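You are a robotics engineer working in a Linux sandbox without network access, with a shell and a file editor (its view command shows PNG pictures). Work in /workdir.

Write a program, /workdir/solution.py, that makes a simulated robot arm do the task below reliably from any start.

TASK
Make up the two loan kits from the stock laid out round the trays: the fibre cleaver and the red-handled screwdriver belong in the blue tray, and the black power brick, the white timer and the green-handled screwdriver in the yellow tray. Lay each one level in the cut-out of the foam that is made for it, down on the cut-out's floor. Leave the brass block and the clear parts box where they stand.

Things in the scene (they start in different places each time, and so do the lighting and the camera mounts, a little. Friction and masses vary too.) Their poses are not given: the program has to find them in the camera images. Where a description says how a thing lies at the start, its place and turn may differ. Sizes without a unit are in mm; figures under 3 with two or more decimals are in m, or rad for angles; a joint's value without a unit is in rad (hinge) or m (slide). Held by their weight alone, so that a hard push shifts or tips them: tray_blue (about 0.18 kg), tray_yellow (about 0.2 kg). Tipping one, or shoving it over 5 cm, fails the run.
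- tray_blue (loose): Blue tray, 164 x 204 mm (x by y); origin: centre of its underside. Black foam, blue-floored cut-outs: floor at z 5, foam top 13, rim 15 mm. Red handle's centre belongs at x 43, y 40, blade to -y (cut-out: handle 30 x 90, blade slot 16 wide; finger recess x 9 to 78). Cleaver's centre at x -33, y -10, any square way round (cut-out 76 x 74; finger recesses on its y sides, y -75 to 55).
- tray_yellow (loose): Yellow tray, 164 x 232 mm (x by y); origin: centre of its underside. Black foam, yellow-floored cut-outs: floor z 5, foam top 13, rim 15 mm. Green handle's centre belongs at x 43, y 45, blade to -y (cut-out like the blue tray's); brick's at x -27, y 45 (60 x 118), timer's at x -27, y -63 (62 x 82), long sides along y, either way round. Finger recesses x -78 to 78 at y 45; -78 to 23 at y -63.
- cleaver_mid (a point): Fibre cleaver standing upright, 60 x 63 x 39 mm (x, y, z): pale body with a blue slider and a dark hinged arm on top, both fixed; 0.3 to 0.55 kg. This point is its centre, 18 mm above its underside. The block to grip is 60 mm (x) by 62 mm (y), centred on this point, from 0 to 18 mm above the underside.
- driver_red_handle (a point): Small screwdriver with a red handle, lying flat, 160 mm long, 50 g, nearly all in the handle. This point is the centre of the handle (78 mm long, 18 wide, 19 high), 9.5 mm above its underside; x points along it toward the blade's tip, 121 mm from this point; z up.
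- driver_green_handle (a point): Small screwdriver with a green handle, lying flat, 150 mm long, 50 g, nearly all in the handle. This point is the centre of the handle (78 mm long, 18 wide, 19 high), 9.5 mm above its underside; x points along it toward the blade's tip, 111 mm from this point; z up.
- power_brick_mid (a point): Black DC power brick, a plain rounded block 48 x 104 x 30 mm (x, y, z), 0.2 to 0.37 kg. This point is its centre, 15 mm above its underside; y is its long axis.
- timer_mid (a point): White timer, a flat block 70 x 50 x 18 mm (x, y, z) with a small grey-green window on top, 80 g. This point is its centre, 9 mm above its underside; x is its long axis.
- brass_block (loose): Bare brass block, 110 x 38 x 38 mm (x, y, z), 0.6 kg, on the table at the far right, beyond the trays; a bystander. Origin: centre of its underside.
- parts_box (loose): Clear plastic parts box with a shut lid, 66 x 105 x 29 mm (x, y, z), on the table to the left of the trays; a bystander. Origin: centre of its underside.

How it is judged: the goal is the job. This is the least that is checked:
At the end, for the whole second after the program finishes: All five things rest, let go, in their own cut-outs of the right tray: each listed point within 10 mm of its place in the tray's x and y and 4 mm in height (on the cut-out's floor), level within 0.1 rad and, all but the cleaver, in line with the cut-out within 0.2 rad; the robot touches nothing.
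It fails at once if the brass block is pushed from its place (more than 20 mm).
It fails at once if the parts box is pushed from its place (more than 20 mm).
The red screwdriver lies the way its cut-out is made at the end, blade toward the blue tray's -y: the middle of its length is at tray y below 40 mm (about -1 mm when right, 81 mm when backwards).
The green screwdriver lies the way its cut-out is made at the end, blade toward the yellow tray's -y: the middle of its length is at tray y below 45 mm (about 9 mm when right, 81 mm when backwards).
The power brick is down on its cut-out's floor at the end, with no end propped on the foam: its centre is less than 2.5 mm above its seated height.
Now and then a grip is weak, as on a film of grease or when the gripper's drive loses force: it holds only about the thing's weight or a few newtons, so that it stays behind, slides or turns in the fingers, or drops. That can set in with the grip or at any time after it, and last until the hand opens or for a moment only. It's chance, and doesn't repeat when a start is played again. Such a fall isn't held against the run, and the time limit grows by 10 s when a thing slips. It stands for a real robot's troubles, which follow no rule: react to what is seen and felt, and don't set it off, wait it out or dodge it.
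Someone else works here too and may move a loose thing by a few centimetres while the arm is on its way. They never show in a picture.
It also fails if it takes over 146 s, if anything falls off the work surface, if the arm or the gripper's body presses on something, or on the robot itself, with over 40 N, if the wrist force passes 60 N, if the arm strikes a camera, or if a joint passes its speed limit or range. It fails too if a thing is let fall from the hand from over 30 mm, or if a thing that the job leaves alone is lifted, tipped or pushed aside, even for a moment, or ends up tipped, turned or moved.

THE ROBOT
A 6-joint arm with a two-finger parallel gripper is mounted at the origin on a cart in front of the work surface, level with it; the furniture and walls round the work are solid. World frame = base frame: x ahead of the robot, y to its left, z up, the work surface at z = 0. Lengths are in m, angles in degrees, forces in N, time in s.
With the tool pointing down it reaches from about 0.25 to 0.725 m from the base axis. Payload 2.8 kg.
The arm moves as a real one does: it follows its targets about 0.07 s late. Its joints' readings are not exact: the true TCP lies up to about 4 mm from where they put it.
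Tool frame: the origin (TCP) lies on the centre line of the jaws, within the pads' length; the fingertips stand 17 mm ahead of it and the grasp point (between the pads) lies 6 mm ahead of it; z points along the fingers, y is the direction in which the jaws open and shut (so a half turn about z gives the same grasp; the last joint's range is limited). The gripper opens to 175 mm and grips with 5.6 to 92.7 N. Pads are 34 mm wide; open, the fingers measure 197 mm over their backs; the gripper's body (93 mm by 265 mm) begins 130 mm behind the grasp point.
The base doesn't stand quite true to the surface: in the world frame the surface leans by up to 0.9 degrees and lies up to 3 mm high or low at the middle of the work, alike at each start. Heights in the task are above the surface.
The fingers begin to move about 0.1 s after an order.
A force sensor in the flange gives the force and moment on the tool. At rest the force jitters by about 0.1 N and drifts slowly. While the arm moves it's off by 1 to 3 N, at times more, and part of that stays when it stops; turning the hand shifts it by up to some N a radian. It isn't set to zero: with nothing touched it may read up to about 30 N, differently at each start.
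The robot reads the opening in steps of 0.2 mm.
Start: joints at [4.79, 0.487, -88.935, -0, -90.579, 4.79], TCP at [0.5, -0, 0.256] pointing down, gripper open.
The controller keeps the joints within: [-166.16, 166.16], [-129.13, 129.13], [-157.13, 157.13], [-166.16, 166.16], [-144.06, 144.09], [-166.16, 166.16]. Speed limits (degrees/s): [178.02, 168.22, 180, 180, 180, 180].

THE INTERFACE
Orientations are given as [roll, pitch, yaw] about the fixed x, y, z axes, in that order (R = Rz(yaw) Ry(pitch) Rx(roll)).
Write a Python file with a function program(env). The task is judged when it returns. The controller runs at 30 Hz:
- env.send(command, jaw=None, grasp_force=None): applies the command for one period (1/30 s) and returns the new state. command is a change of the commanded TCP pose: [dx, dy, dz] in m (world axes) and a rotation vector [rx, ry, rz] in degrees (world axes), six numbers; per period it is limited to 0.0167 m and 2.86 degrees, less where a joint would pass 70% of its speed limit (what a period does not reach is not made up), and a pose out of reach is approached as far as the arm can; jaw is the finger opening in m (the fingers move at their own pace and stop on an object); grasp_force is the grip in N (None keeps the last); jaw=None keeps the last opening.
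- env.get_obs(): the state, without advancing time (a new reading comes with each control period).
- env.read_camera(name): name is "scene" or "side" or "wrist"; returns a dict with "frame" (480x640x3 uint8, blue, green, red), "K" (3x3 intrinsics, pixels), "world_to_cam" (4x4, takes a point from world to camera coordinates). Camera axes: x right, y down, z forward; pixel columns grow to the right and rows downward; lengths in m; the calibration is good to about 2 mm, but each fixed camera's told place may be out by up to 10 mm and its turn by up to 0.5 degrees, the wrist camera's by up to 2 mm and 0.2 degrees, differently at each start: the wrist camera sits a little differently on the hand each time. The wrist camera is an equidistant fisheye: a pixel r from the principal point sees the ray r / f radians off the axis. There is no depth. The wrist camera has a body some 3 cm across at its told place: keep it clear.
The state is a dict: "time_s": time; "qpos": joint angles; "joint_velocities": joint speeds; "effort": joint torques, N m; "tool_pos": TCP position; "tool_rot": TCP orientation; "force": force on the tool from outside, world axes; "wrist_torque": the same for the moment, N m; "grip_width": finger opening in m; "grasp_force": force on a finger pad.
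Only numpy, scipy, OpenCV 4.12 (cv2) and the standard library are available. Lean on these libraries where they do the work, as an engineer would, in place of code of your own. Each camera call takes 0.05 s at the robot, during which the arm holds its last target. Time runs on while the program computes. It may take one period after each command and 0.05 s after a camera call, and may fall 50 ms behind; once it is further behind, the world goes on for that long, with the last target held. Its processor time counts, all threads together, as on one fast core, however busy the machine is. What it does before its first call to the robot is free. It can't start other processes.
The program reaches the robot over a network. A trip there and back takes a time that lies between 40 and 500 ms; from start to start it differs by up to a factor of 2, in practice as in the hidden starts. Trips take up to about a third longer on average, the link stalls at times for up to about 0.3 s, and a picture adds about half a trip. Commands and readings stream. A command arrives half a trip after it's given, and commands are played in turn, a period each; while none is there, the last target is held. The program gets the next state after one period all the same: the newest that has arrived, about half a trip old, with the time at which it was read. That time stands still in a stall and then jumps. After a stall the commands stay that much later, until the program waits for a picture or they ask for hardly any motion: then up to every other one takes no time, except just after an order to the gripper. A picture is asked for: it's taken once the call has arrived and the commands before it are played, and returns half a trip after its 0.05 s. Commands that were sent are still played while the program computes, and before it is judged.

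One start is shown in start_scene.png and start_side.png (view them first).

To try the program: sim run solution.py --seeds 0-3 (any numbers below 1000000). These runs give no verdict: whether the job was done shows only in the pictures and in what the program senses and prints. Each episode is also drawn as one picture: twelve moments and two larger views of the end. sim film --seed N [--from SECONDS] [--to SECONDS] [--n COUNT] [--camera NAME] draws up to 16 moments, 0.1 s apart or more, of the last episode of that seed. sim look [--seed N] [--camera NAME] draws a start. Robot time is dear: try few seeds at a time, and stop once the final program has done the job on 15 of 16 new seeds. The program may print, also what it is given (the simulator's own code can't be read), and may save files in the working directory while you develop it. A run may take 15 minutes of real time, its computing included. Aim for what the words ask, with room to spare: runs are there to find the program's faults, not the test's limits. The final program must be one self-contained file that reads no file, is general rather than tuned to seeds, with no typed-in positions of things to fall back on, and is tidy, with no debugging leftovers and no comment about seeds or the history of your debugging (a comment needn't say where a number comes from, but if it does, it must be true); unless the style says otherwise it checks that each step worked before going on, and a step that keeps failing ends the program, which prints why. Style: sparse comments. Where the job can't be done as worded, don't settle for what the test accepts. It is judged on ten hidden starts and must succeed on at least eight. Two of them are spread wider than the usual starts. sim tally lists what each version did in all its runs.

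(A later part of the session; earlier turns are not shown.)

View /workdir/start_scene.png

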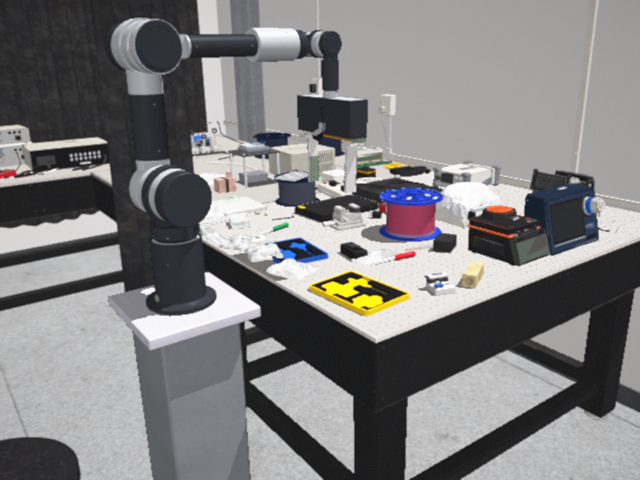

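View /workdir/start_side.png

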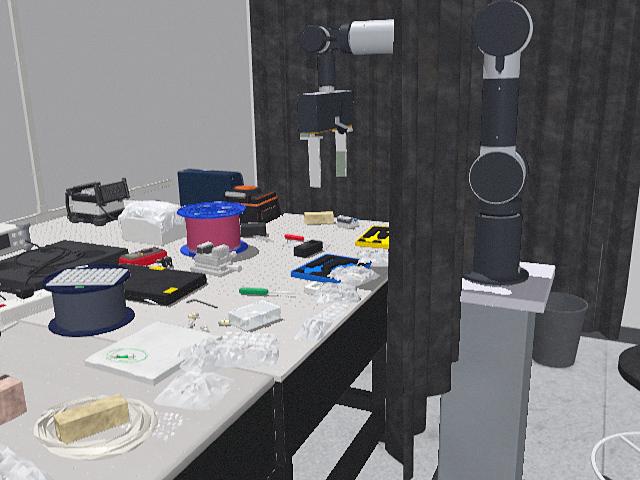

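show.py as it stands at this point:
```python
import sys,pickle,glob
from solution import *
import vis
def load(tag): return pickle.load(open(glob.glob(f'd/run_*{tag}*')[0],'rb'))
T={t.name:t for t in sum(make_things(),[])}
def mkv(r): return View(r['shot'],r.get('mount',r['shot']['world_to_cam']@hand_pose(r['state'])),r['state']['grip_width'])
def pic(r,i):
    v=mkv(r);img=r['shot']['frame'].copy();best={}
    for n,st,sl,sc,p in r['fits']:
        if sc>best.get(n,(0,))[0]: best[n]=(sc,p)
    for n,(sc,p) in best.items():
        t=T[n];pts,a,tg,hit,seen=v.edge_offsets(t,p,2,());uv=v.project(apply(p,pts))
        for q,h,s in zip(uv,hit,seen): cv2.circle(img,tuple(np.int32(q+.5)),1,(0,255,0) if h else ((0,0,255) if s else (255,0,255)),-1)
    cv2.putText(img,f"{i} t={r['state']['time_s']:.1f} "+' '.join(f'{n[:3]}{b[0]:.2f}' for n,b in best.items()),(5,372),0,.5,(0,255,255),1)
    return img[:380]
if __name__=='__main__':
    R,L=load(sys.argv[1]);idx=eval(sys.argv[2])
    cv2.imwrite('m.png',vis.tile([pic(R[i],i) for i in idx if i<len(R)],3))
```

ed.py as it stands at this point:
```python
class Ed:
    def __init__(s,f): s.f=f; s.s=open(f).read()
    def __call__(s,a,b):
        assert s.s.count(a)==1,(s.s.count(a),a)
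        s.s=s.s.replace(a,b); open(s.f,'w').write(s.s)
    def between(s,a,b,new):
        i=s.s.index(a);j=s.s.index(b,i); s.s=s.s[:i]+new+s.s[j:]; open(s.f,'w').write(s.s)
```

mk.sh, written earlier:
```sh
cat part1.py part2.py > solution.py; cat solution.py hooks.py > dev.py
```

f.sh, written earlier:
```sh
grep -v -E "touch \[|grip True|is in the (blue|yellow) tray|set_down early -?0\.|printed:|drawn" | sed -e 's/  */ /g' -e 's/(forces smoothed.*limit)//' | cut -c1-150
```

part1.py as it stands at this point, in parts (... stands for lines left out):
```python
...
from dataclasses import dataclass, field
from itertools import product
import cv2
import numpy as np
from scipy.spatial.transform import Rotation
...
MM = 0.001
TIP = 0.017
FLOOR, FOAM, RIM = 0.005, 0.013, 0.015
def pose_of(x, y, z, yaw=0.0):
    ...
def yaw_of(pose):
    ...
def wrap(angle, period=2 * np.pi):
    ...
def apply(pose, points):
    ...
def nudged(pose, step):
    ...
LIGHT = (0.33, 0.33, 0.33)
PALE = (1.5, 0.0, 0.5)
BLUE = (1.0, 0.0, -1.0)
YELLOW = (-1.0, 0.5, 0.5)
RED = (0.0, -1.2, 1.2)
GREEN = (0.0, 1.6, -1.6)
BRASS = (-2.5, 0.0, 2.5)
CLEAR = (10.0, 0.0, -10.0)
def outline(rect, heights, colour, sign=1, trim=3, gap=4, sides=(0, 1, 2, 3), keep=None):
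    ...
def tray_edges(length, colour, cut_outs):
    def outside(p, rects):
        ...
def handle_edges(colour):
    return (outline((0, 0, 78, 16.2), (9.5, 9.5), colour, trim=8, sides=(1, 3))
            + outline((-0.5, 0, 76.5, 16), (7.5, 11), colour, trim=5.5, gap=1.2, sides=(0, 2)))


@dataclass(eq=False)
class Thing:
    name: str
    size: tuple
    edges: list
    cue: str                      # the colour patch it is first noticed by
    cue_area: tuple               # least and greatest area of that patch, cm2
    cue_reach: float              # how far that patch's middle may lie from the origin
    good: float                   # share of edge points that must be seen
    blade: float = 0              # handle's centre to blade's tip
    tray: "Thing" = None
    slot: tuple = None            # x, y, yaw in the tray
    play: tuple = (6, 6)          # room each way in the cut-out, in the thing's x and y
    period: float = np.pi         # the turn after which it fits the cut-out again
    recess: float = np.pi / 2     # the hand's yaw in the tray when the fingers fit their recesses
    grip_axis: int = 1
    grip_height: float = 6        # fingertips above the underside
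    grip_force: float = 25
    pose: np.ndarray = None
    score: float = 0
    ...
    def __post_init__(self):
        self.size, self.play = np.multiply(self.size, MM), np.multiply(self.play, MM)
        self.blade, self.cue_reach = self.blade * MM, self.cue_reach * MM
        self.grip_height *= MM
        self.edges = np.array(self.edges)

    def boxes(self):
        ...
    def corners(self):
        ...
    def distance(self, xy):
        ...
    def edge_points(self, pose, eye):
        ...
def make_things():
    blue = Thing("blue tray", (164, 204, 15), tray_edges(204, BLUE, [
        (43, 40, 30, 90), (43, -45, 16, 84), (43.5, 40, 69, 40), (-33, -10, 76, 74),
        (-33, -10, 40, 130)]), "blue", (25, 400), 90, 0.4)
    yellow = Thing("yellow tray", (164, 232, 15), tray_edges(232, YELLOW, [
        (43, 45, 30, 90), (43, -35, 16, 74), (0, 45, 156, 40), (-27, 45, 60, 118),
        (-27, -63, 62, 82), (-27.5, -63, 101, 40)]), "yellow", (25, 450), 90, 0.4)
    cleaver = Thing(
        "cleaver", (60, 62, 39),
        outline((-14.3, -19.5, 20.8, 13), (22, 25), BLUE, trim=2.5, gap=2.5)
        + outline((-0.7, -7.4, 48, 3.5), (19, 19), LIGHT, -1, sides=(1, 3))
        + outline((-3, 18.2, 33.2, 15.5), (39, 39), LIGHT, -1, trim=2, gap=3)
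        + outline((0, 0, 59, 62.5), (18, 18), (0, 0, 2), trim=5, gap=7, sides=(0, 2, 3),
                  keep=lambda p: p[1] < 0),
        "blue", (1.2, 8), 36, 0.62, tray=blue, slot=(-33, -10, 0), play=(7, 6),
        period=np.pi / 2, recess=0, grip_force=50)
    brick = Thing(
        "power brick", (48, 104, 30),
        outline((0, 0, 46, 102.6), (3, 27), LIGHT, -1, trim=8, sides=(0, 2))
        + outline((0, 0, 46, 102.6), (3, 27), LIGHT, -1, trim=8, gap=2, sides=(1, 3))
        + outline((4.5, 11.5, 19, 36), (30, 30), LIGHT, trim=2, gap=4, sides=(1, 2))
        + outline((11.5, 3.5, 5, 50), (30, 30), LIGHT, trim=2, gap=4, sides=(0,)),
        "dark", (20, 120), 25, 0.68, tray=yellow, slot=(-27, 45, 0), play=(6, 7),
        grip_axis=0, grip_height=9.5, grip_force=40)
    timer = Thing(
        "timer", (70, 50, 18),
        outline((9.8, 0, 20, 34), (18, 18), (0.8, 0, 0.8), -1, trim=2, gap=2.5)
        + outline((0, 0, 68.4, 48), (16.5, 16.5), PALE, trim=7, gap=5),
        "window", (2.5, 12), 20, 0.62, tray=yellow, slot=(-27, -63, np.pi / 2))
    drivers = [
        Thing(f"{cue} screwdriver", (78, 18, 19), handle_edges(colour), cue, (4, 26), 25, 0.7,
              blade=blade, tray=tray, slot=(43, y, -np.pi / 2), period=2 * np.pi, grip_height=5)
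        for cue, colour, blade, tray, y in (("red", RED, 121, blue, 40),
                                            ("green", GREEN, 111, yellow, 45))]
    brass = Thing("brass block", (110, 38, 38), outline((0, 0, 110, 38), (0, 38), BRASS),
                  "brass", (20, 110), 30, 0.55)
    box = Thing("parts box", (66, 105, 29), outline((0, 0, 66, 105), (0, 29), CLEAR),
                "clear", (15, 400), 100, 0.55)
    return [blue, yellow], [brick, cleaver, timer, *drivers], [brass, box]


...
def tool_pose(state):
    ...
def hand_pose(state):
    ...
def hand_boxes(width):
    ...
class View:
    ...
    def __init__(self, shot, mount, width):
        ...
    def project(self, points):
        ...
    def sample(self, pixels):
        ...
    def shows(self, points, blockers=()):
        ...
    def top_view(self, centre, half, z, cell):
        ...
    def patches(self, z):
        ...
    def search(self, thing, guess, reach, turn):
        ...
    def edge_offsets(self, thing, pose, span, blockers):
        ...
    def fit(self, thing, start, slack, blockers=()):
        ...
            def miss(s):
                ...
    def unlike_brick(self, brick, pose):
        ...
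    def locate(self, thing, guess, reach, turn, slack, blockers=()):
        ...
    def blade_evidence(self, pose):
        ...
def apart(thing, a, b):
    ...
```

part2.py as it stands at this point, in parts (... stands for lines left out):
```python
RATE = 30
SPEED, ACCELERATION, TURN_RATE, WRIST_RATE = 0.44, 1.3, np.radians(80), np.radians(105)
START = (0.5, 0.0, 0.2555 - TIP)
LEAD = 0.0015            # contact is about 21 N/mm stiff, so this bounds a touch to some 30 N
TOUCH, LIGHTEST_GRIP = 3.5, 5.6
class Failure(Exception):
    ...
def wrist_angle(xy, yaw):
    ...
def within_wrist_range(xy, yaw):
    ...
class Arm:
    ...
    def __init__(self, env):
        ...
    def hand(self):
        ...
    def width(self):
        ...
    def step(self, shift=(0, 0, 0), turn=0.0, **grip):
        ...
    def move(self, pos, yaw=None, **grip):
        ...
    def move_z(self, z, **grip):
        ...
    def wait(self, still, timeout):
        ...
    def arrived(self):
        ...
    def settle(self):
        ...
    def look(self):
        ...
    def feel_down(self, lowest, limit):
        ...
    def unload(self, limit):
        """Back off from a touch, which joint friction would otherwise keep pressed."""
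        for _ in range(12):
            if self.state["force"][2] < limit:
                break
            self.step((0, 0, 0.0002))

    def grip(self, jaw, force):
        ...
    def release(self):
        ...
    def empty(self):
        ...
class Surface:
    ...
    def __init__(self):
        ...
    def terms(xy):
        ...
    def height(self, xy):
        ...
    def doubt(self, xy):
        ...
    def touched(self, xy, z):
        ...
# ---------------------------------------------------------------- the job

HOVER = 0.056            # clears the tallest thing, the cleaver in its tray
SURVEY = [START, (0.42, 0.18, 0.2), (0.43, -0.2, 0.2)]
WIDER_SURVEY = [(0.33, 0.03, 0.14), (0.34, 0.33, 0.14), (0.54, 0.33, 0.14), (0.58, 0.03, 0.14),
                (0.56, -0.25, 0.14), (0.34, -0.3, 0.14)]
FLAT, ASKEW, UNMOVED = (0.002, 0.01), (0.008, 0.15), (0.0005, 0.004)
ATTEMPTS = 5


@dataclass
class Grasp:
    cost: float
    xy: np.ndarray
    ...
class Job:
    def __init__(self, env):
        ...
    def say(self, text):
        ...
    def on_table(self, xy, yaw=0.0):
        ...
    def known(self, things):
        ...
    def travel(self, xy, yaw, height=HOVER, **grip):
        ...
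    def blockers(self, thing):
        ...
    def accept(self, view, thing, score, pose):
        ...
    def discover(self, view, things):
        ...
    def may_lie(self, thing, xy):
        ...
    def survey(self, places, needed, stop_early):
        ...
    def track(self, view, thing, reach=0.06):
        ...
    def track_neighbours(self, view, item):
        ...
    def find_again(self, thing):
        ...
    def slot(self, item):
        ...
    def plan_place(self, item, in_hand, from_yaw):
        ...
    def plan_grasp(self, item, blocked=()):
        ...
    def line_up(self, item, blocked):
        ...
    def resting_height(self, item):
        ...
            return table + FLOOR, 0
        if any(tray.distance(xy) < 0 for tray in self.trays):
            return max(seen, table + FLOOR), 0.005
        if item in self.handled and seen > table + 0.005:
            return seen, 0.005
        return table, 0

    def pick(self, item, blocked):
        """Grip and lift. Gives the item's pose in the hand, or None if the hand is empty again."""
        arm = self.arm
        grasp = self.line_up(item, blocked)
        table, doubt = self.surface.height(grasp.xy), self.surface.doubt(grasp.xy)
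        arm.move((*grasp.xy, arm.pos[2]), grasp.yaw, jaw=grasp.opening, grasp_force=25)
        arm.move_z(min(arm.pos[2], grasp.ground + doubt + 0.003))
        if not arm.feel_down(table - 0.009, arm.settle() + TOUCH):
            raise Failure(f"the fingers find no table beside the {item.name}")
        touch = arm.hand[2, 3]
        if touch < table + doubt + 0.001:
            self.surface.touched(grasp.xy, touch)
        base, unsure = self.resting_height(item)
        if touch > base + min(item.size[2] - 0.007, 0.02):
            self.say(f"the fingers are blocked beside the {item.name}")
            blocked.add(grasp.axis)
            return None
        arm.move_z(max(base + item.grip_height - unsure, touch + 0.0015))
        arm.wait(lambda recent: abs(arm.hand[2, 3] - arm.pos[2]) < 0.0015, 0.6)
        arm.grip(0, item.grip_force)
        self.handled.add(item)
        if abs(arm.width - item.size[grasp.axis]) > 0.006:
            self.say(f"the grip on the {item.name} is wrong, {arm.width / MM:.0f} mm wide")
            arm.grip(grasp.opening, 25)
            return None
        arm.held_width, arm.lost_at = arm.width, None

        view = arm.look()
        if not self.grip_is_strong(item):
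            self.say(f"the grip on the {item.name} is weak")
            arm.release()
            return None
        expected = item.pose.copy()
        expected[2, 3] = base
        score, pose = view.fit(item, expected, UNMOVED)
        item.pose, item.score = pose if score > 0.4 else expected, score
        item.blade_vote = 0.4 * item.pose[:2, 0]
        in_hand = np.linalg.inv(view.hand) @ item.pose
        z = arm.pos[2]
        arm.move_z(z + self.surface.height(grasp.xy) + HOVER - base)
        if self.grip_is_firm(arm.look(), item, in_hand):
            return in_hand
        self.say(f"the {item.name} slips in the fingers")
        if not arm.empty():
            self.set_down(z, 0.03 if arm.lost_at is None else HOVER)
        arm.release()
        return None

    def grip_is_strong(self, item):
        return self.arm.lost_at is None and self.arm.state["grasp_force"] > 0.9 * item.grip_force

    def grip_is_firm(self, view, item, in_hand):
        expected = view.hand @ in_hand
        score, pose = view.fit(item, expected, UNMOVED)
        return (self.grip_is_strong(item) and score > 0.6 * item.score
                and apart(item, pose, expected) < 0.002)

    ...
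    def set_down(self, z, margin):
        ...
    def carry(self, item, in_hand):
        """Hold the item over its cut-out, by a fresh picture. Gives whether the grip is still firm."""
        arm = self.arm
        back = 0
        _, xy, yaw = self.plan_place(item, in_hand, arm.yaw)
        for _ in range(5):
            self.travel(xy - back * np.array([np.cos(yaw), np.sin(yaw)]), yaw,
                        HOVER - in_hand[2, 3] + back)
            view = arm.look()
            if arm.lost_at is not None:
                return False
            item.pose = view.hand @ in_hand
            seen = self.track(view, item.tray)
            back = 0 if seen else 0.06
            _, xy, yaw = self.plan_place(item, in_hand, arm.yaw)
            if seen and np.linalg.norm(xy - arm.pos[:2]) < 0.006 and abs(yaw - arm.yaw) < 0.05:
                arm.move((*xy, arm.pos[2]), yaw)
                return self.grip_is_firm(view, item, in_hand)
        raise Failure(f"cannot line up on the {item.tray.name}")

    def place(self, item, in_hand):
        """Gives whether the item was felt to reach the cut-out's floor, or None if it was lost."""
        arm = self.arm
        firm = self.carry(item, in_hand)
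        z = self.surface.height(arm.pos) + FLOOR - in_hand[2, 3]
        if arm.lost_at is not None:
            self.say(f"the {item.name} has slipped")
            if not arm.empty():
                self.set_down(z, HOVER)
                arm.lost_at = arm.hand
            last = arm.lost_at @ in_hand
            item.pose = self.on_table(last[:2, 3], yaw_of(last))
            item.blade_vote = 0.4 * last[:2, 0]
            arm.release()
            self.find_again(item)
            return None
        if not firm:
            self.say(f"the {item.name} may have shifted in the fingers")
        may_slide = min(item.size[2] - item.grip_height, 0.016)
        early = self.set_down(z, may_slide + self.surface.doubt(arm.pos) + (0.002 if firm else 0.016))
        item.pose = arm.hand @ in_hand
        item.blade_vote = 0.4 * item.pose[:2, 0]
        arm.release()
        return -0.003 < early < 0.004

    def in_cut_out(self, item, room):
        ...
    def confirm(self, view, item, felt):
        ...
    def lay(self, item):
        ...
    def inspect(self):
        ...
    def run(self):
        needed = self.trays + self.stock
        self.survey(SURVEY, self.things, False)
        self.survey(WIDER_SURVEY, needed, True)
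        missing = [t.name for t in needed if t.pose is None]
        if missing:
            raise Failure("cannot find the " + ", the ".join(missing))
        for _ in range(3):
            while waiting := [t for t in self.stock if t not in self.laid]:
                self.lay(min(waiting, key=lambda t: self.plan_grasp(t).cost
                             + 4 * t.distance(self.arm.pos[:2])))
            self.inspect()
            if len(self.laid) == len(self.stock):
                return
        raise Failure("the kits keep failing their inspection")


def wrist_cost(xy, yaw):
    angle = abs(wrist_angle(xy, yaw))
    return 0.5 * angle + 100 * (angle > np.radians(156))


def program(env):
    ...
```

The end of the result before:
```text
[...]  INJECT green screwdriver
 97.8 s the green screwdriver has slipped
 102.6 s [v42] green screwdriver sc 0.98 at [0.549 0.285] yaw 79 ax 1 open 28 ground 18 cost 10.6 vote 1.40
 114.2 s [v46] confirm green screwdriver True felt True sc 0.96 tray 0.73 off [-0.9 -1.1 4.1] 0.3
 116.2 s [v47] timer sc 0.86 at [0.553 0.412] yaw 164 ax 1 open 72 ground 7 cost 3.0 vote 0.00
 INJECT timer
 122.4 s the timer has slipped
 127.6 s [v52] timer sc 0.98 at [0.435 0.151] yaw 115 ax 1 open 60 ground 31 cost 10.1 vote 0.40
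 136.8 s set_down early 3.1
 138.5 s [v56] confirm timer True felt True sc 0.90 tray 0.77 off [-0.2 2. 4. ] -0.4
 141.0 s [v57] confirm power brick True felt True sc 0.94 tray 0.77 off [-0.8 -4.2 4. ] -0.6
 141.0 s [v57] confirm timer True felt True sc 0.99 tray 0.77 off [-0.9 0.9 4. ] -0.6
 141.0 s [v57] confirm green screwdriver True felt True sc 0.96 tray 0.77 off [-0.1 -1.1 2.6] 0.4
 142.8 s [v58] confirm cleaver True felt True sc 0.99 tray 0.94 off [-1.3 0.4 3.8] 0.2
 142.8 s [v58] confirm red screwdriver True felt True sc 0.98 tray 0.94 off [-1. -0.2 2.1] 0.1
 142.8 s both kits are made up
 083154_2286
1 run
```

```bash
cd /workdir; python - <<'E'
from show import *
ims=[]
for tag,idx in (('082921',[9,10,28,29,30,31,46,47]),('083154',[13,14,18,19,20,21,22,24,42,52])):
    R,L=load(tag); ims+=[pic(R[i],i) for i in idx]
cv2.imwrite('m.png',vis.tile(ims,3))
for tag,a,b in (('082921',19.3,20.7),('082921',36.2,37.4),('083154',58.5,59.9)):
    R,L=load(tag);print(' '.join(f"{s['time_s']:.2f}:z{hand_pose(s)[2,3]*1e3:.1f},f{s['force'][2]:.1f},w{s['grip_width']*1e3:.1f},g{s['grasp_force']:.1f}" for p,y,s in L[::2] if a<s['time_s']<b),'\n')
E
```

View /workdir/m.png

```text
19.32:z15.4,f26.7,w83.9,g5.9 19.39:z15.4,f26.6,w83.9,g5.9 19.46:z15.4,f26.8,w83.9,g6.0 19.52:z15.4,f27.0,w83.9,g6.0 19.59:z15.4,f26.7,w83.9,g5.9 19.66:z15.4,f26.9,w83.9,g6.0 19.73:z15.4,f26.9,w83.9,g6.0 19.79:z15.4,f26.9,w83.9,g6.0 19.86:z15.4,f26.9,w83.9,g5.9 19.93:z15.4,f27.1,w83.9,g5.9 19.99:z15.4,f26.2,w82.2,g5.8 20.05:z15.4,f24.7,w72.0,g5.2 20.12:z15.4,f23.2,w62.8,g52.4 20.19:z15.4,f23.4,w62.8,g52.2 20.26:z15.4,f23.2,w62.8,g52.2 20.43:z15.4,f22.9,w61.9,g10.9 20.50:z15.4,f22.7,w61.8,g28.8 20.57:z15.5,f23.1,w63.6,g3.9 20.63:z15.6,f23.0,w69.1,g4.2 

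36.24:z1.6,f14.9,w39.9,g0.0 36.31:z2.4,f14.8,w39.9,g0.0 36.38:z3.4,f15.2,w39.9,g0.0 36.44:z4.3,f14.8,w39.9,g0.0 36.51:z4.9,f14.0,w39.9,g0.0 36.58:z5.3,f14.5,w39.9,g0.0 36.64:z5.5,f14.4,w38.1,g0.0 36.71:z5.6,f14.6,w26.2,g0.0 36.77:z5.7,f13.9,w18.3,g25.0 36.84:z5.7,f14.1,w18.3,g24.9 36.91:z5.7,f14.8,w18.3,g24.6 37.09:z5.8,f14.5,w18.3,g17.2 37.16:z5.8,f14.5,w18.3,g17.2 37.22:z5.8,f15.1,w19.2,g0.0 37.29:z5.9,f15.0,w25.4,g0.0 37.36:z6.1,f14.8,w26.9,g0.0 

58.52:z8.8,f-6.2,w69.9,g3.5 58.58:z8.7,f2.0,w69.9,g7.6 58.65:z8.7,f3.5,w69.9,g8.4 58.72:z8.7,f2.7,w69.9,g8.1 58.78:z9.3,f-14.2,w69.9,g0.0 58.85:z12.0,f-13.9,w69.9,g0.0 58.92:z14.9,f-12.5,w69.9,g0.0 58.98:z16.2,f-13.4,w69.9,g0.0 59.05:z16.6,f-13.7,w69.9,g0.0 59.12:z16.7,f-14.2,w69.9,g0.0 59.18:z16.9,f-14.2,w69.6,g0.0 59.25:z17.2,f-14.2,w59.8,g0.0 59.32:z17.4,f-14.5,w47.9,g40.2 59.38:z17.4,f-16.4,w47.9,g40.0 59.45:z17.5,f-16.1,w47.9,g40.0 59.52:z17.5,f-15.8,w47.9,g40.0 59.72:z17.8,f-16.0,w47.9,g25.1 59.78:z17.8,f-16.1,w47.9,g25.0 59.85:z17.9,f-13.5,w51.8,g0.0
```

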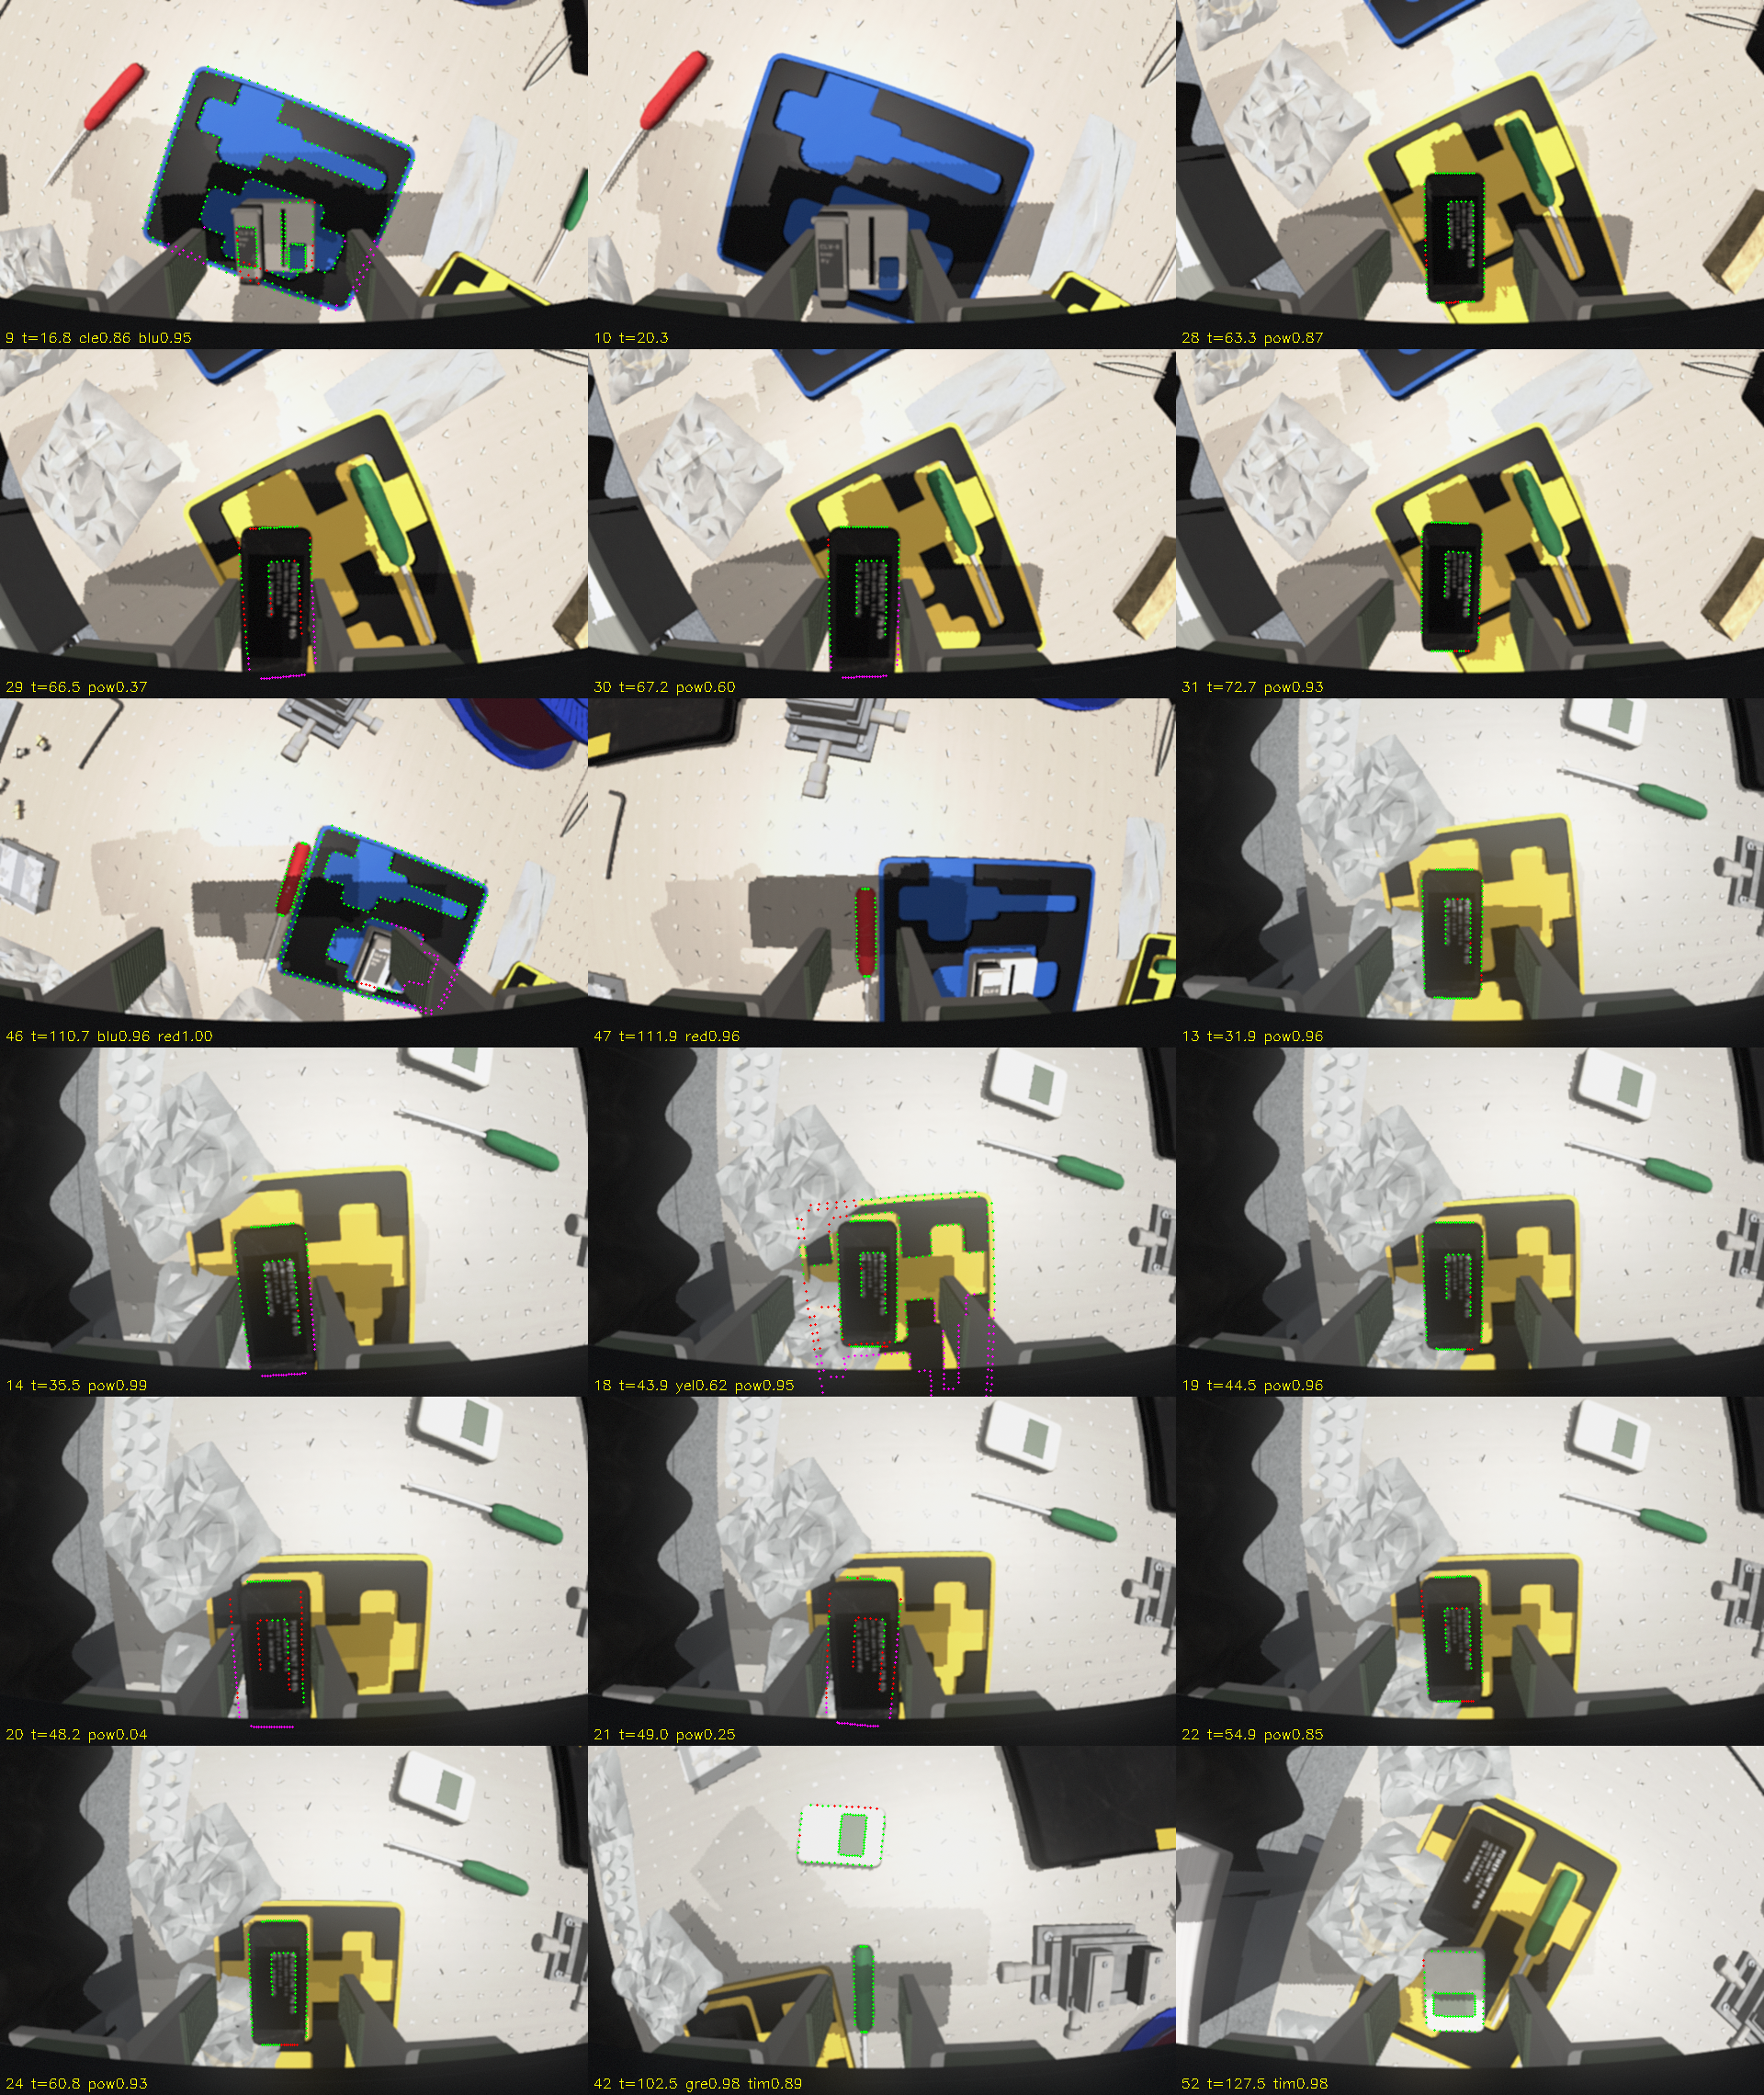

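```bash
cd /workdir; python - <<'E'
from ed import Ed
r=Ed('part1.py')
r("    grip_force: float = 25\n","    grip_force: float = 25\n    flank: float = 18             # height of the faces it is gripped by\n")
r("        self.grip_height *= MM\n","        self.grip_height, self.flank = self.grip_height * MM, self.flank * MM\n")
r("grip_axis=0, grip_height=9.5, grip_force=40)","grip_axis=0, grip_height=9.5, grip_force=40, flank=28)")
r("period=2 * np.pi, grip_height=5)","period=2 * np.pi,\n              grip_height=5, flank=19)")
r=Ed('part2.py')
r("ATTEMPTS = 5","ATTEMPTS = 6\nLAST_INSPECTION = 132    # s; every item has already been checked once as it was laid")
r("for _ in range(12):","for _ in range(15):")
r.between("    def pick(self","    def grip_is_strong",'''    def reach_down(self, item, grasp):
        """Lower the open fingers round the item until they touch. Gives their height there."""
        arm = self.arm
        table, doubt = self.surface.height(grasp.xy), self.surface.doubt(grasp.xy)
        arm.move((*grasp.xy, arm.pos[2]), grasp.yaw, jaw=grasp.opening, grasp_force=25)
        arm.move_z(min(arm.pos[2], grasp.ground + doubt + 0.003))
        rest = arm.settle()
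        if not arm.feel_down(table - 0.009, rest + TOUCH):
            raise Failure(f"the fingers find no table beside the {item.name}")
        touch = arm.hand[2, 3]
        if touch < table + doubt + 0.001:
            self.surface.touched(grasp.xy, touch)
        else:
            arm.unload(rest + 1.5)
        return touch

    def draw_clear(self, item, grasp):
        """Pinch an item by its top edges and slide it away from what blocks a finger."""
        arm = self.arm
        others = [t for t in self.known(self.things) if t is not item]
        outline_now = apply(item.pose, item.corners())[:, :2]
        across = np.array([-np.sin(grasp.yaw), np.cos(grasp.yaw)])
        shift = max((0.025 * across, -0.025 * across),
                    key=lambda s: min(t.distance(outline_now + s) for t in others))
        arm.grip(0, 10)
        for _ in range(2):
            arm.move((*arm.pos[:2] + shift / 2, arm.pos[2]))
        arm.settle()
        arm.release()
        item.pose = pose_of(*shift, 0) @ item.pose

    def seen_in_hand(self, view, item, in_hand, slack):
        """The item's pose in the hand, starting from in_hand squared up as the jaws square it."""
        pitch = np.arctan2(in_hand[0, 2], in_hand[2, 2])
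        squared = nudged(pose_of(*in_hand[:3, 3]), (0, 0, 0, 0, pitch, 0)) @ pose_of(
            0, 0, 0, yaw_of(in_hand) - wrap(yaw_of(in_hand), np.pi / 2))
        item.score, pose = view.locate(item, view.hand @ squared, 0.005, 0, slack)
        seen = np.linalg.inv(view.hand) @ pose
        square = abs(wrap(yaw_of(seen), np.pi / 2)) < 0.025
        return seen if item.score > 0.5 and square else squared

    def pick(self, item, blocked):
        """Grip and lift. Gives the item's pose in the hand, or None if the hand is empty again."""
        arm = self.arm
        grasp = self.line_up(item, blocked)
        touch = self.reach_down(item, grasp)
        base, unsure = self.resting_height(item)
        self.handled.add(item)
        overlap = base + item.flank - touch
        if overlap < 0.002 - unsure:
            self.say(f"the fingers are blocked beside the {item.name}")
            blocked.add(grasp.axis)
            return None
        if overlap < 0.007 and not unsure:
            self.say(f"no room for a finger: drawing the {item.name} clear")
            self.draw_clear(item, grasp)
            return None
        arm.move_z(max(base + item.grip_height - unsure, arm.pos[2]))
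        arm.wait(lambda recent: abs(arm.hand[2, 3] - arm.pos[2]) < 0.0015, 0.6)
        arm.grip(0, item.grip_force)
        if abs(arm.width - item.size[grasp.axis]) > 0.006:
            self.say(f"the grip on the {item.name} is wrong, {arm.width / MM:.0f} mm wide")
            arm.grip(grasp.opening, 25)
            return None
        arm.held_width, arm.lost_at = arm.width, None
        view = arm.look()
        if not self.grip_is_strong(item):
            self.say(f"the grip on the {item.name} is weak")
            arm.release()
            return None

        if not unsure:
            item.pose = pose_of(*item.pose[:2, 3], base, yaw_of(item.pose))
        in_hand = self.seen_in_hand(view, item, np.linalg.inv(view.hand) @ item.pose, UNMOVED)
        item.blade_vote = 0.4 * item.pose[:2, 0]
        z = arm.pos[2]
        arm.move_z(self.surface.height(grasp.xy) + HOVER + hang(item, in_hand))
        view = arm.look()
        if unsure:               # a thing that lay askew settles in the jaws as it is lifted
            in_hand = self.seen_in_hand(view, item, in_hand, (0.002, 0.05))
        if self.grip_is_firm(view, item, in_hand):
            return in_hand
        self.say(f"the {item.name} slips in the fingers")
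        if not arm.empty():
            self.set_down(z, 0.03 if arm.lost_at is None else HOVER)
        arm.release()
        return None

''')
r('''        return (self.grip_is_strong(item) and score > 0.6 * item.score
                and apart(item, pose, expected) < 0.002)''','''        unmoved = score > 0.6 * item.score and apart(item, pose, expected) < 0.002
        return self.grip_is_strong(item) and (unmoved or item.score < 0.5)''')
r("HOVER - in_hand[2, 3] + back)","HOVER + hang(item, in_hand) + back)")
r('''        may_slide = min(item.size[2] - item.grip_height, 0.016)
        early = self.set_down(z, may_slide + self.surface.doubt(arm.pos) + (0.002 if firm else 0.016))
''','''        may_slide = min(item.size[2] - item.grip_height, 0.016) + (0.002 if firm else 0.016)
        askew = hang(item, in_hand) + in_hand[2, 3]
        early = self.set_down(z, may_slide + askew + self.surface.doubt(arm.pos))
''')
r('''def wrist_cost(''','''def hang(item, in_hand):
    """How far the held item's lowest corner lies below the fingertips."""
    return max(-apply(in_hand, item.corners())[:, 2].min(), 0)


def wrist_cost(''')
r("            self.inspect()\n","            if self.arm.state[\"time_s\"] < LAST_INSPECTION:\n                self.inspect()\n")
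E
sh mk.sh
mkinj(){ (cat dev.py; sed "s/PLAN/$1/" inject.py) > $2; }
mkinj "dict(pow=.10,red=.12)" i1.py; mkinj "dict(cle=.14,gre=.05,red=.2)" i2.py
(sim run i1.py --seeds 8 > o1.txt 2>&1; sim run i2.py --seeds 12 > o2.txt 2>&1); cat o1.txt o2.txt | sh f.sh
```

```text
seed 8: ran (116.99 s, 3.29 s of it while the program computed)
 peaks : {'wrist_N': 20.86, 'joint_speed': 0.59}; upsets: ['cleaver was moved 16 mm at 6.1 s']
 4.9 s blue 0.99 yello 0.99 power 0.99 cleav 0.91 timer 1.00 red s 1.00 green 1.00 brass 0.97 parts 0.92
 6.9 s the cleaver has moved by 15 mm
 7.6 s [v4] cleaver sc 0.90 at [ 0.696 -0.016] yaw -24 ax 1 open 84 ground 3 cost 0.8 vote 0.00
 19.3 s [v8] confirm cleaver True felt True sc 1.00 tray 0.96 off [-2.3 -0.7 1.4] -0.1
 21.1 s [v9] green screwdriver sc 0.96 at [ 0.684 -0.208] yaw -1 ax 1 open 40 ground 1 cost 2.6 vote 0.50
 24.1 s the grip on the green screwdriver is weak
 25.5 s [v11] green screwdriver sc 0.96 at [ 0.684 -0.209] yaw -1 ax 1 open 40 ground 1 cost 2.6 vote 0.50
 32.2 s [v14] grip False ref 0.96 sc 1.00 d 0.2 inhand [-0.5 -1. -4.7] w 18.3 F 18.0
 32.2 s the green screwdriver may have shifted in the fingers
 37.1 s set_down early -5.0
 38.7 s [v15] confirm green screwdriver True felt False sc 0.96 tray 0.97 off [ 0.1 -1.4 2.3] -0.3
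 40.4 s [v16] power brick sc 1.00 at [ 0.595 -0.405] yaw 102 ax 0 open 70 ground -1 cost 2.3 vote 0.00
 INJECT power brick
 45.9 s the power brick has slipped
 52.0 s [v21] power brick sc 0.90 at [ 0.443 -0.166] yaw 61 ax 0 open 70 ground 16 cost 2.0 vote 0.40
 60.2 s set_down early 3.9
 61.9 s [v25] confirm power brick True felt True sc 0.84 tray 1.00 off [2.8 0.8 1.8] 2.3
 64.5 s [v26] timer sc 0.98 at [0.417 0.418] yaw 21 ax 1 open 72 ground 6 cost 2.4 vote 0.00
 76.4 s [v30] confirm timer True felt True sc 0.98 tray 0.99 off [0.1 1.1 0.9] -0.1
 79.7 s [v31] red screwdriver sc 0.96 at [0.561 0.279] yaw -23 ax 1 open 40 ground 5 cost 3.2 vote 1.34
 83.4 s [v33] grip False ref 0.97 sc 0.61 d 2.3 inhand [ 0. -1. -4.8] w 8.3 F 0.0
 83.4 s the red screwdriver slips in the fingers
 84.6 s the red screwdriver has moved by 14 mm
 85.4 s [v35] red screwdriver sc 0.96 at [0.55 0.271] yaw -35 ax 1 open 40 ground 5 cost 3.5 vote 0.40
 INJECT red screwdriver
 92.4 s the red screwdriver has slipped
 96.3 s [v40] red screwdriver sc 0.96 at [0.533 0.225] yaw -4 ax 1 open 28 ground 16 cost 26.2 vote 0.82
 97.8 s no room for a finger: drawing the red screwdriver clear
 100.2 s [v41] red screwdriver sc 0.96 at [0.535 0.25 ] yaw -2 ax 1 open 40 ground 4 cost 2.7 vote 1.26
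 111.4 s [v45] confirm red screwdriver True felt True sc 0.96 tray 0.97 off [-0.4 -0.6 2.6] -0.0
 113.8 s [v46] confirm cleaver True felt True sc 1.00 tray 0.97 off [-2.6 0.4 1.3] -0.1
 113.8 s [v46] confirm red screwdriver True felt True sc 0.96 tray 0.97 off [-0.1 -0.9 1.7] -0.0
 115.5 s [v47] confirm power brick True felt True sc 1.00 tray 0.99 off [ 3.3 -0. 1.4] 2.1
 115.5 s [v47] confirm timer True felt True sc 0.98 tray 0.99 off [-0.1 1. 0.8] -0.0
 115.5 s [v47] confirm green screwdriver True felt True sc 0.85 tray 0.99 off [ 0.5 -1.4 1.4] -0.4
 115.5 s both kits are made up
 083519_2364
1 run
seed 12: ran (71.08 s, 4.37 s of it while the program computed)
 peaks : {'wrist_N': 19.86, 'joint_speed': 0.44}
 4.5 s blue 0.95 yello 1.00 power 0.99 cleav 0.89 timer 1.00 red s 1.00 green 1.00 brass 1.00 parts 0.86
 7.0 s [v3] cleaver sc 0.97 at [0.714 0.102] yaw -22 ax 1 open 84 ground 4 cost 0.7 vote 0.00
 INJECT cleaver
 13.4 s the cleaver has slipped
 20.8 s [v10] cleaver sc 0.95 at [ 0.443 -0.111] yaw -5 ax 1 open 84 ground 16 cost 0.2 vote 0.40
 30.8 s set_down early 7.6
 32.4 s [v14] confirm cleaver True felt False sc 1.00 tray 0.94 off [-0.3 0.8 0.2] -0.1
 34.2 s [v15] green screwdriver sc 0.96 at [ 0.678 -0.137] yaw 7 ax 1 open 40 ground 2 cost 2.0 vote 0.50
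 37.3 s the grip on the green screwdriver is weak
 38.6 s [v17] green screwdriver sc 0.98 at [ 0.678 -0.138] yaw 7 ax 1 open 40 ground 1 cost 2.0 vote 0.50
 INJECT green screwdriver
 44.7 s the green screwdriver has slipped
 49.3 s [v22] green screwdriver sc 0.98 at [0.558 0.193] yaw 91 ax 1 open 40 ground 19 cost 1.2 vote 0.90
 52.9 s the grip on the green screwdriver is wrong, 24 mm wide
 54.4 s [v23] green screwdriver sc 0.96 at [0.558 0.192] yaw 90 ax 1 open 40 ground 19 cost 1.2 vote 0.90
 58.3 s the grip on the green screwdriver is weak
 59.6 s [v25] green screwdriver sc 0.98 at [0.559 0.191] yaw 89 ax 1 open 40 ground 19 cost 1.2 vote 0.90
 63.4 s the grip on the green screwdriver is weak
 64.8 s [v27] green screwdriver sc 0.96 at [0.56 0.191] yaw 88 ax 1 open 40 ground 19 cost 1.2 vote 0.90
 68.6 s the grip on the green screwdriver is weak
 69.1 s stopped: the green screwdriver is not laid after 6 attempts
 083644_2408
1 run
```

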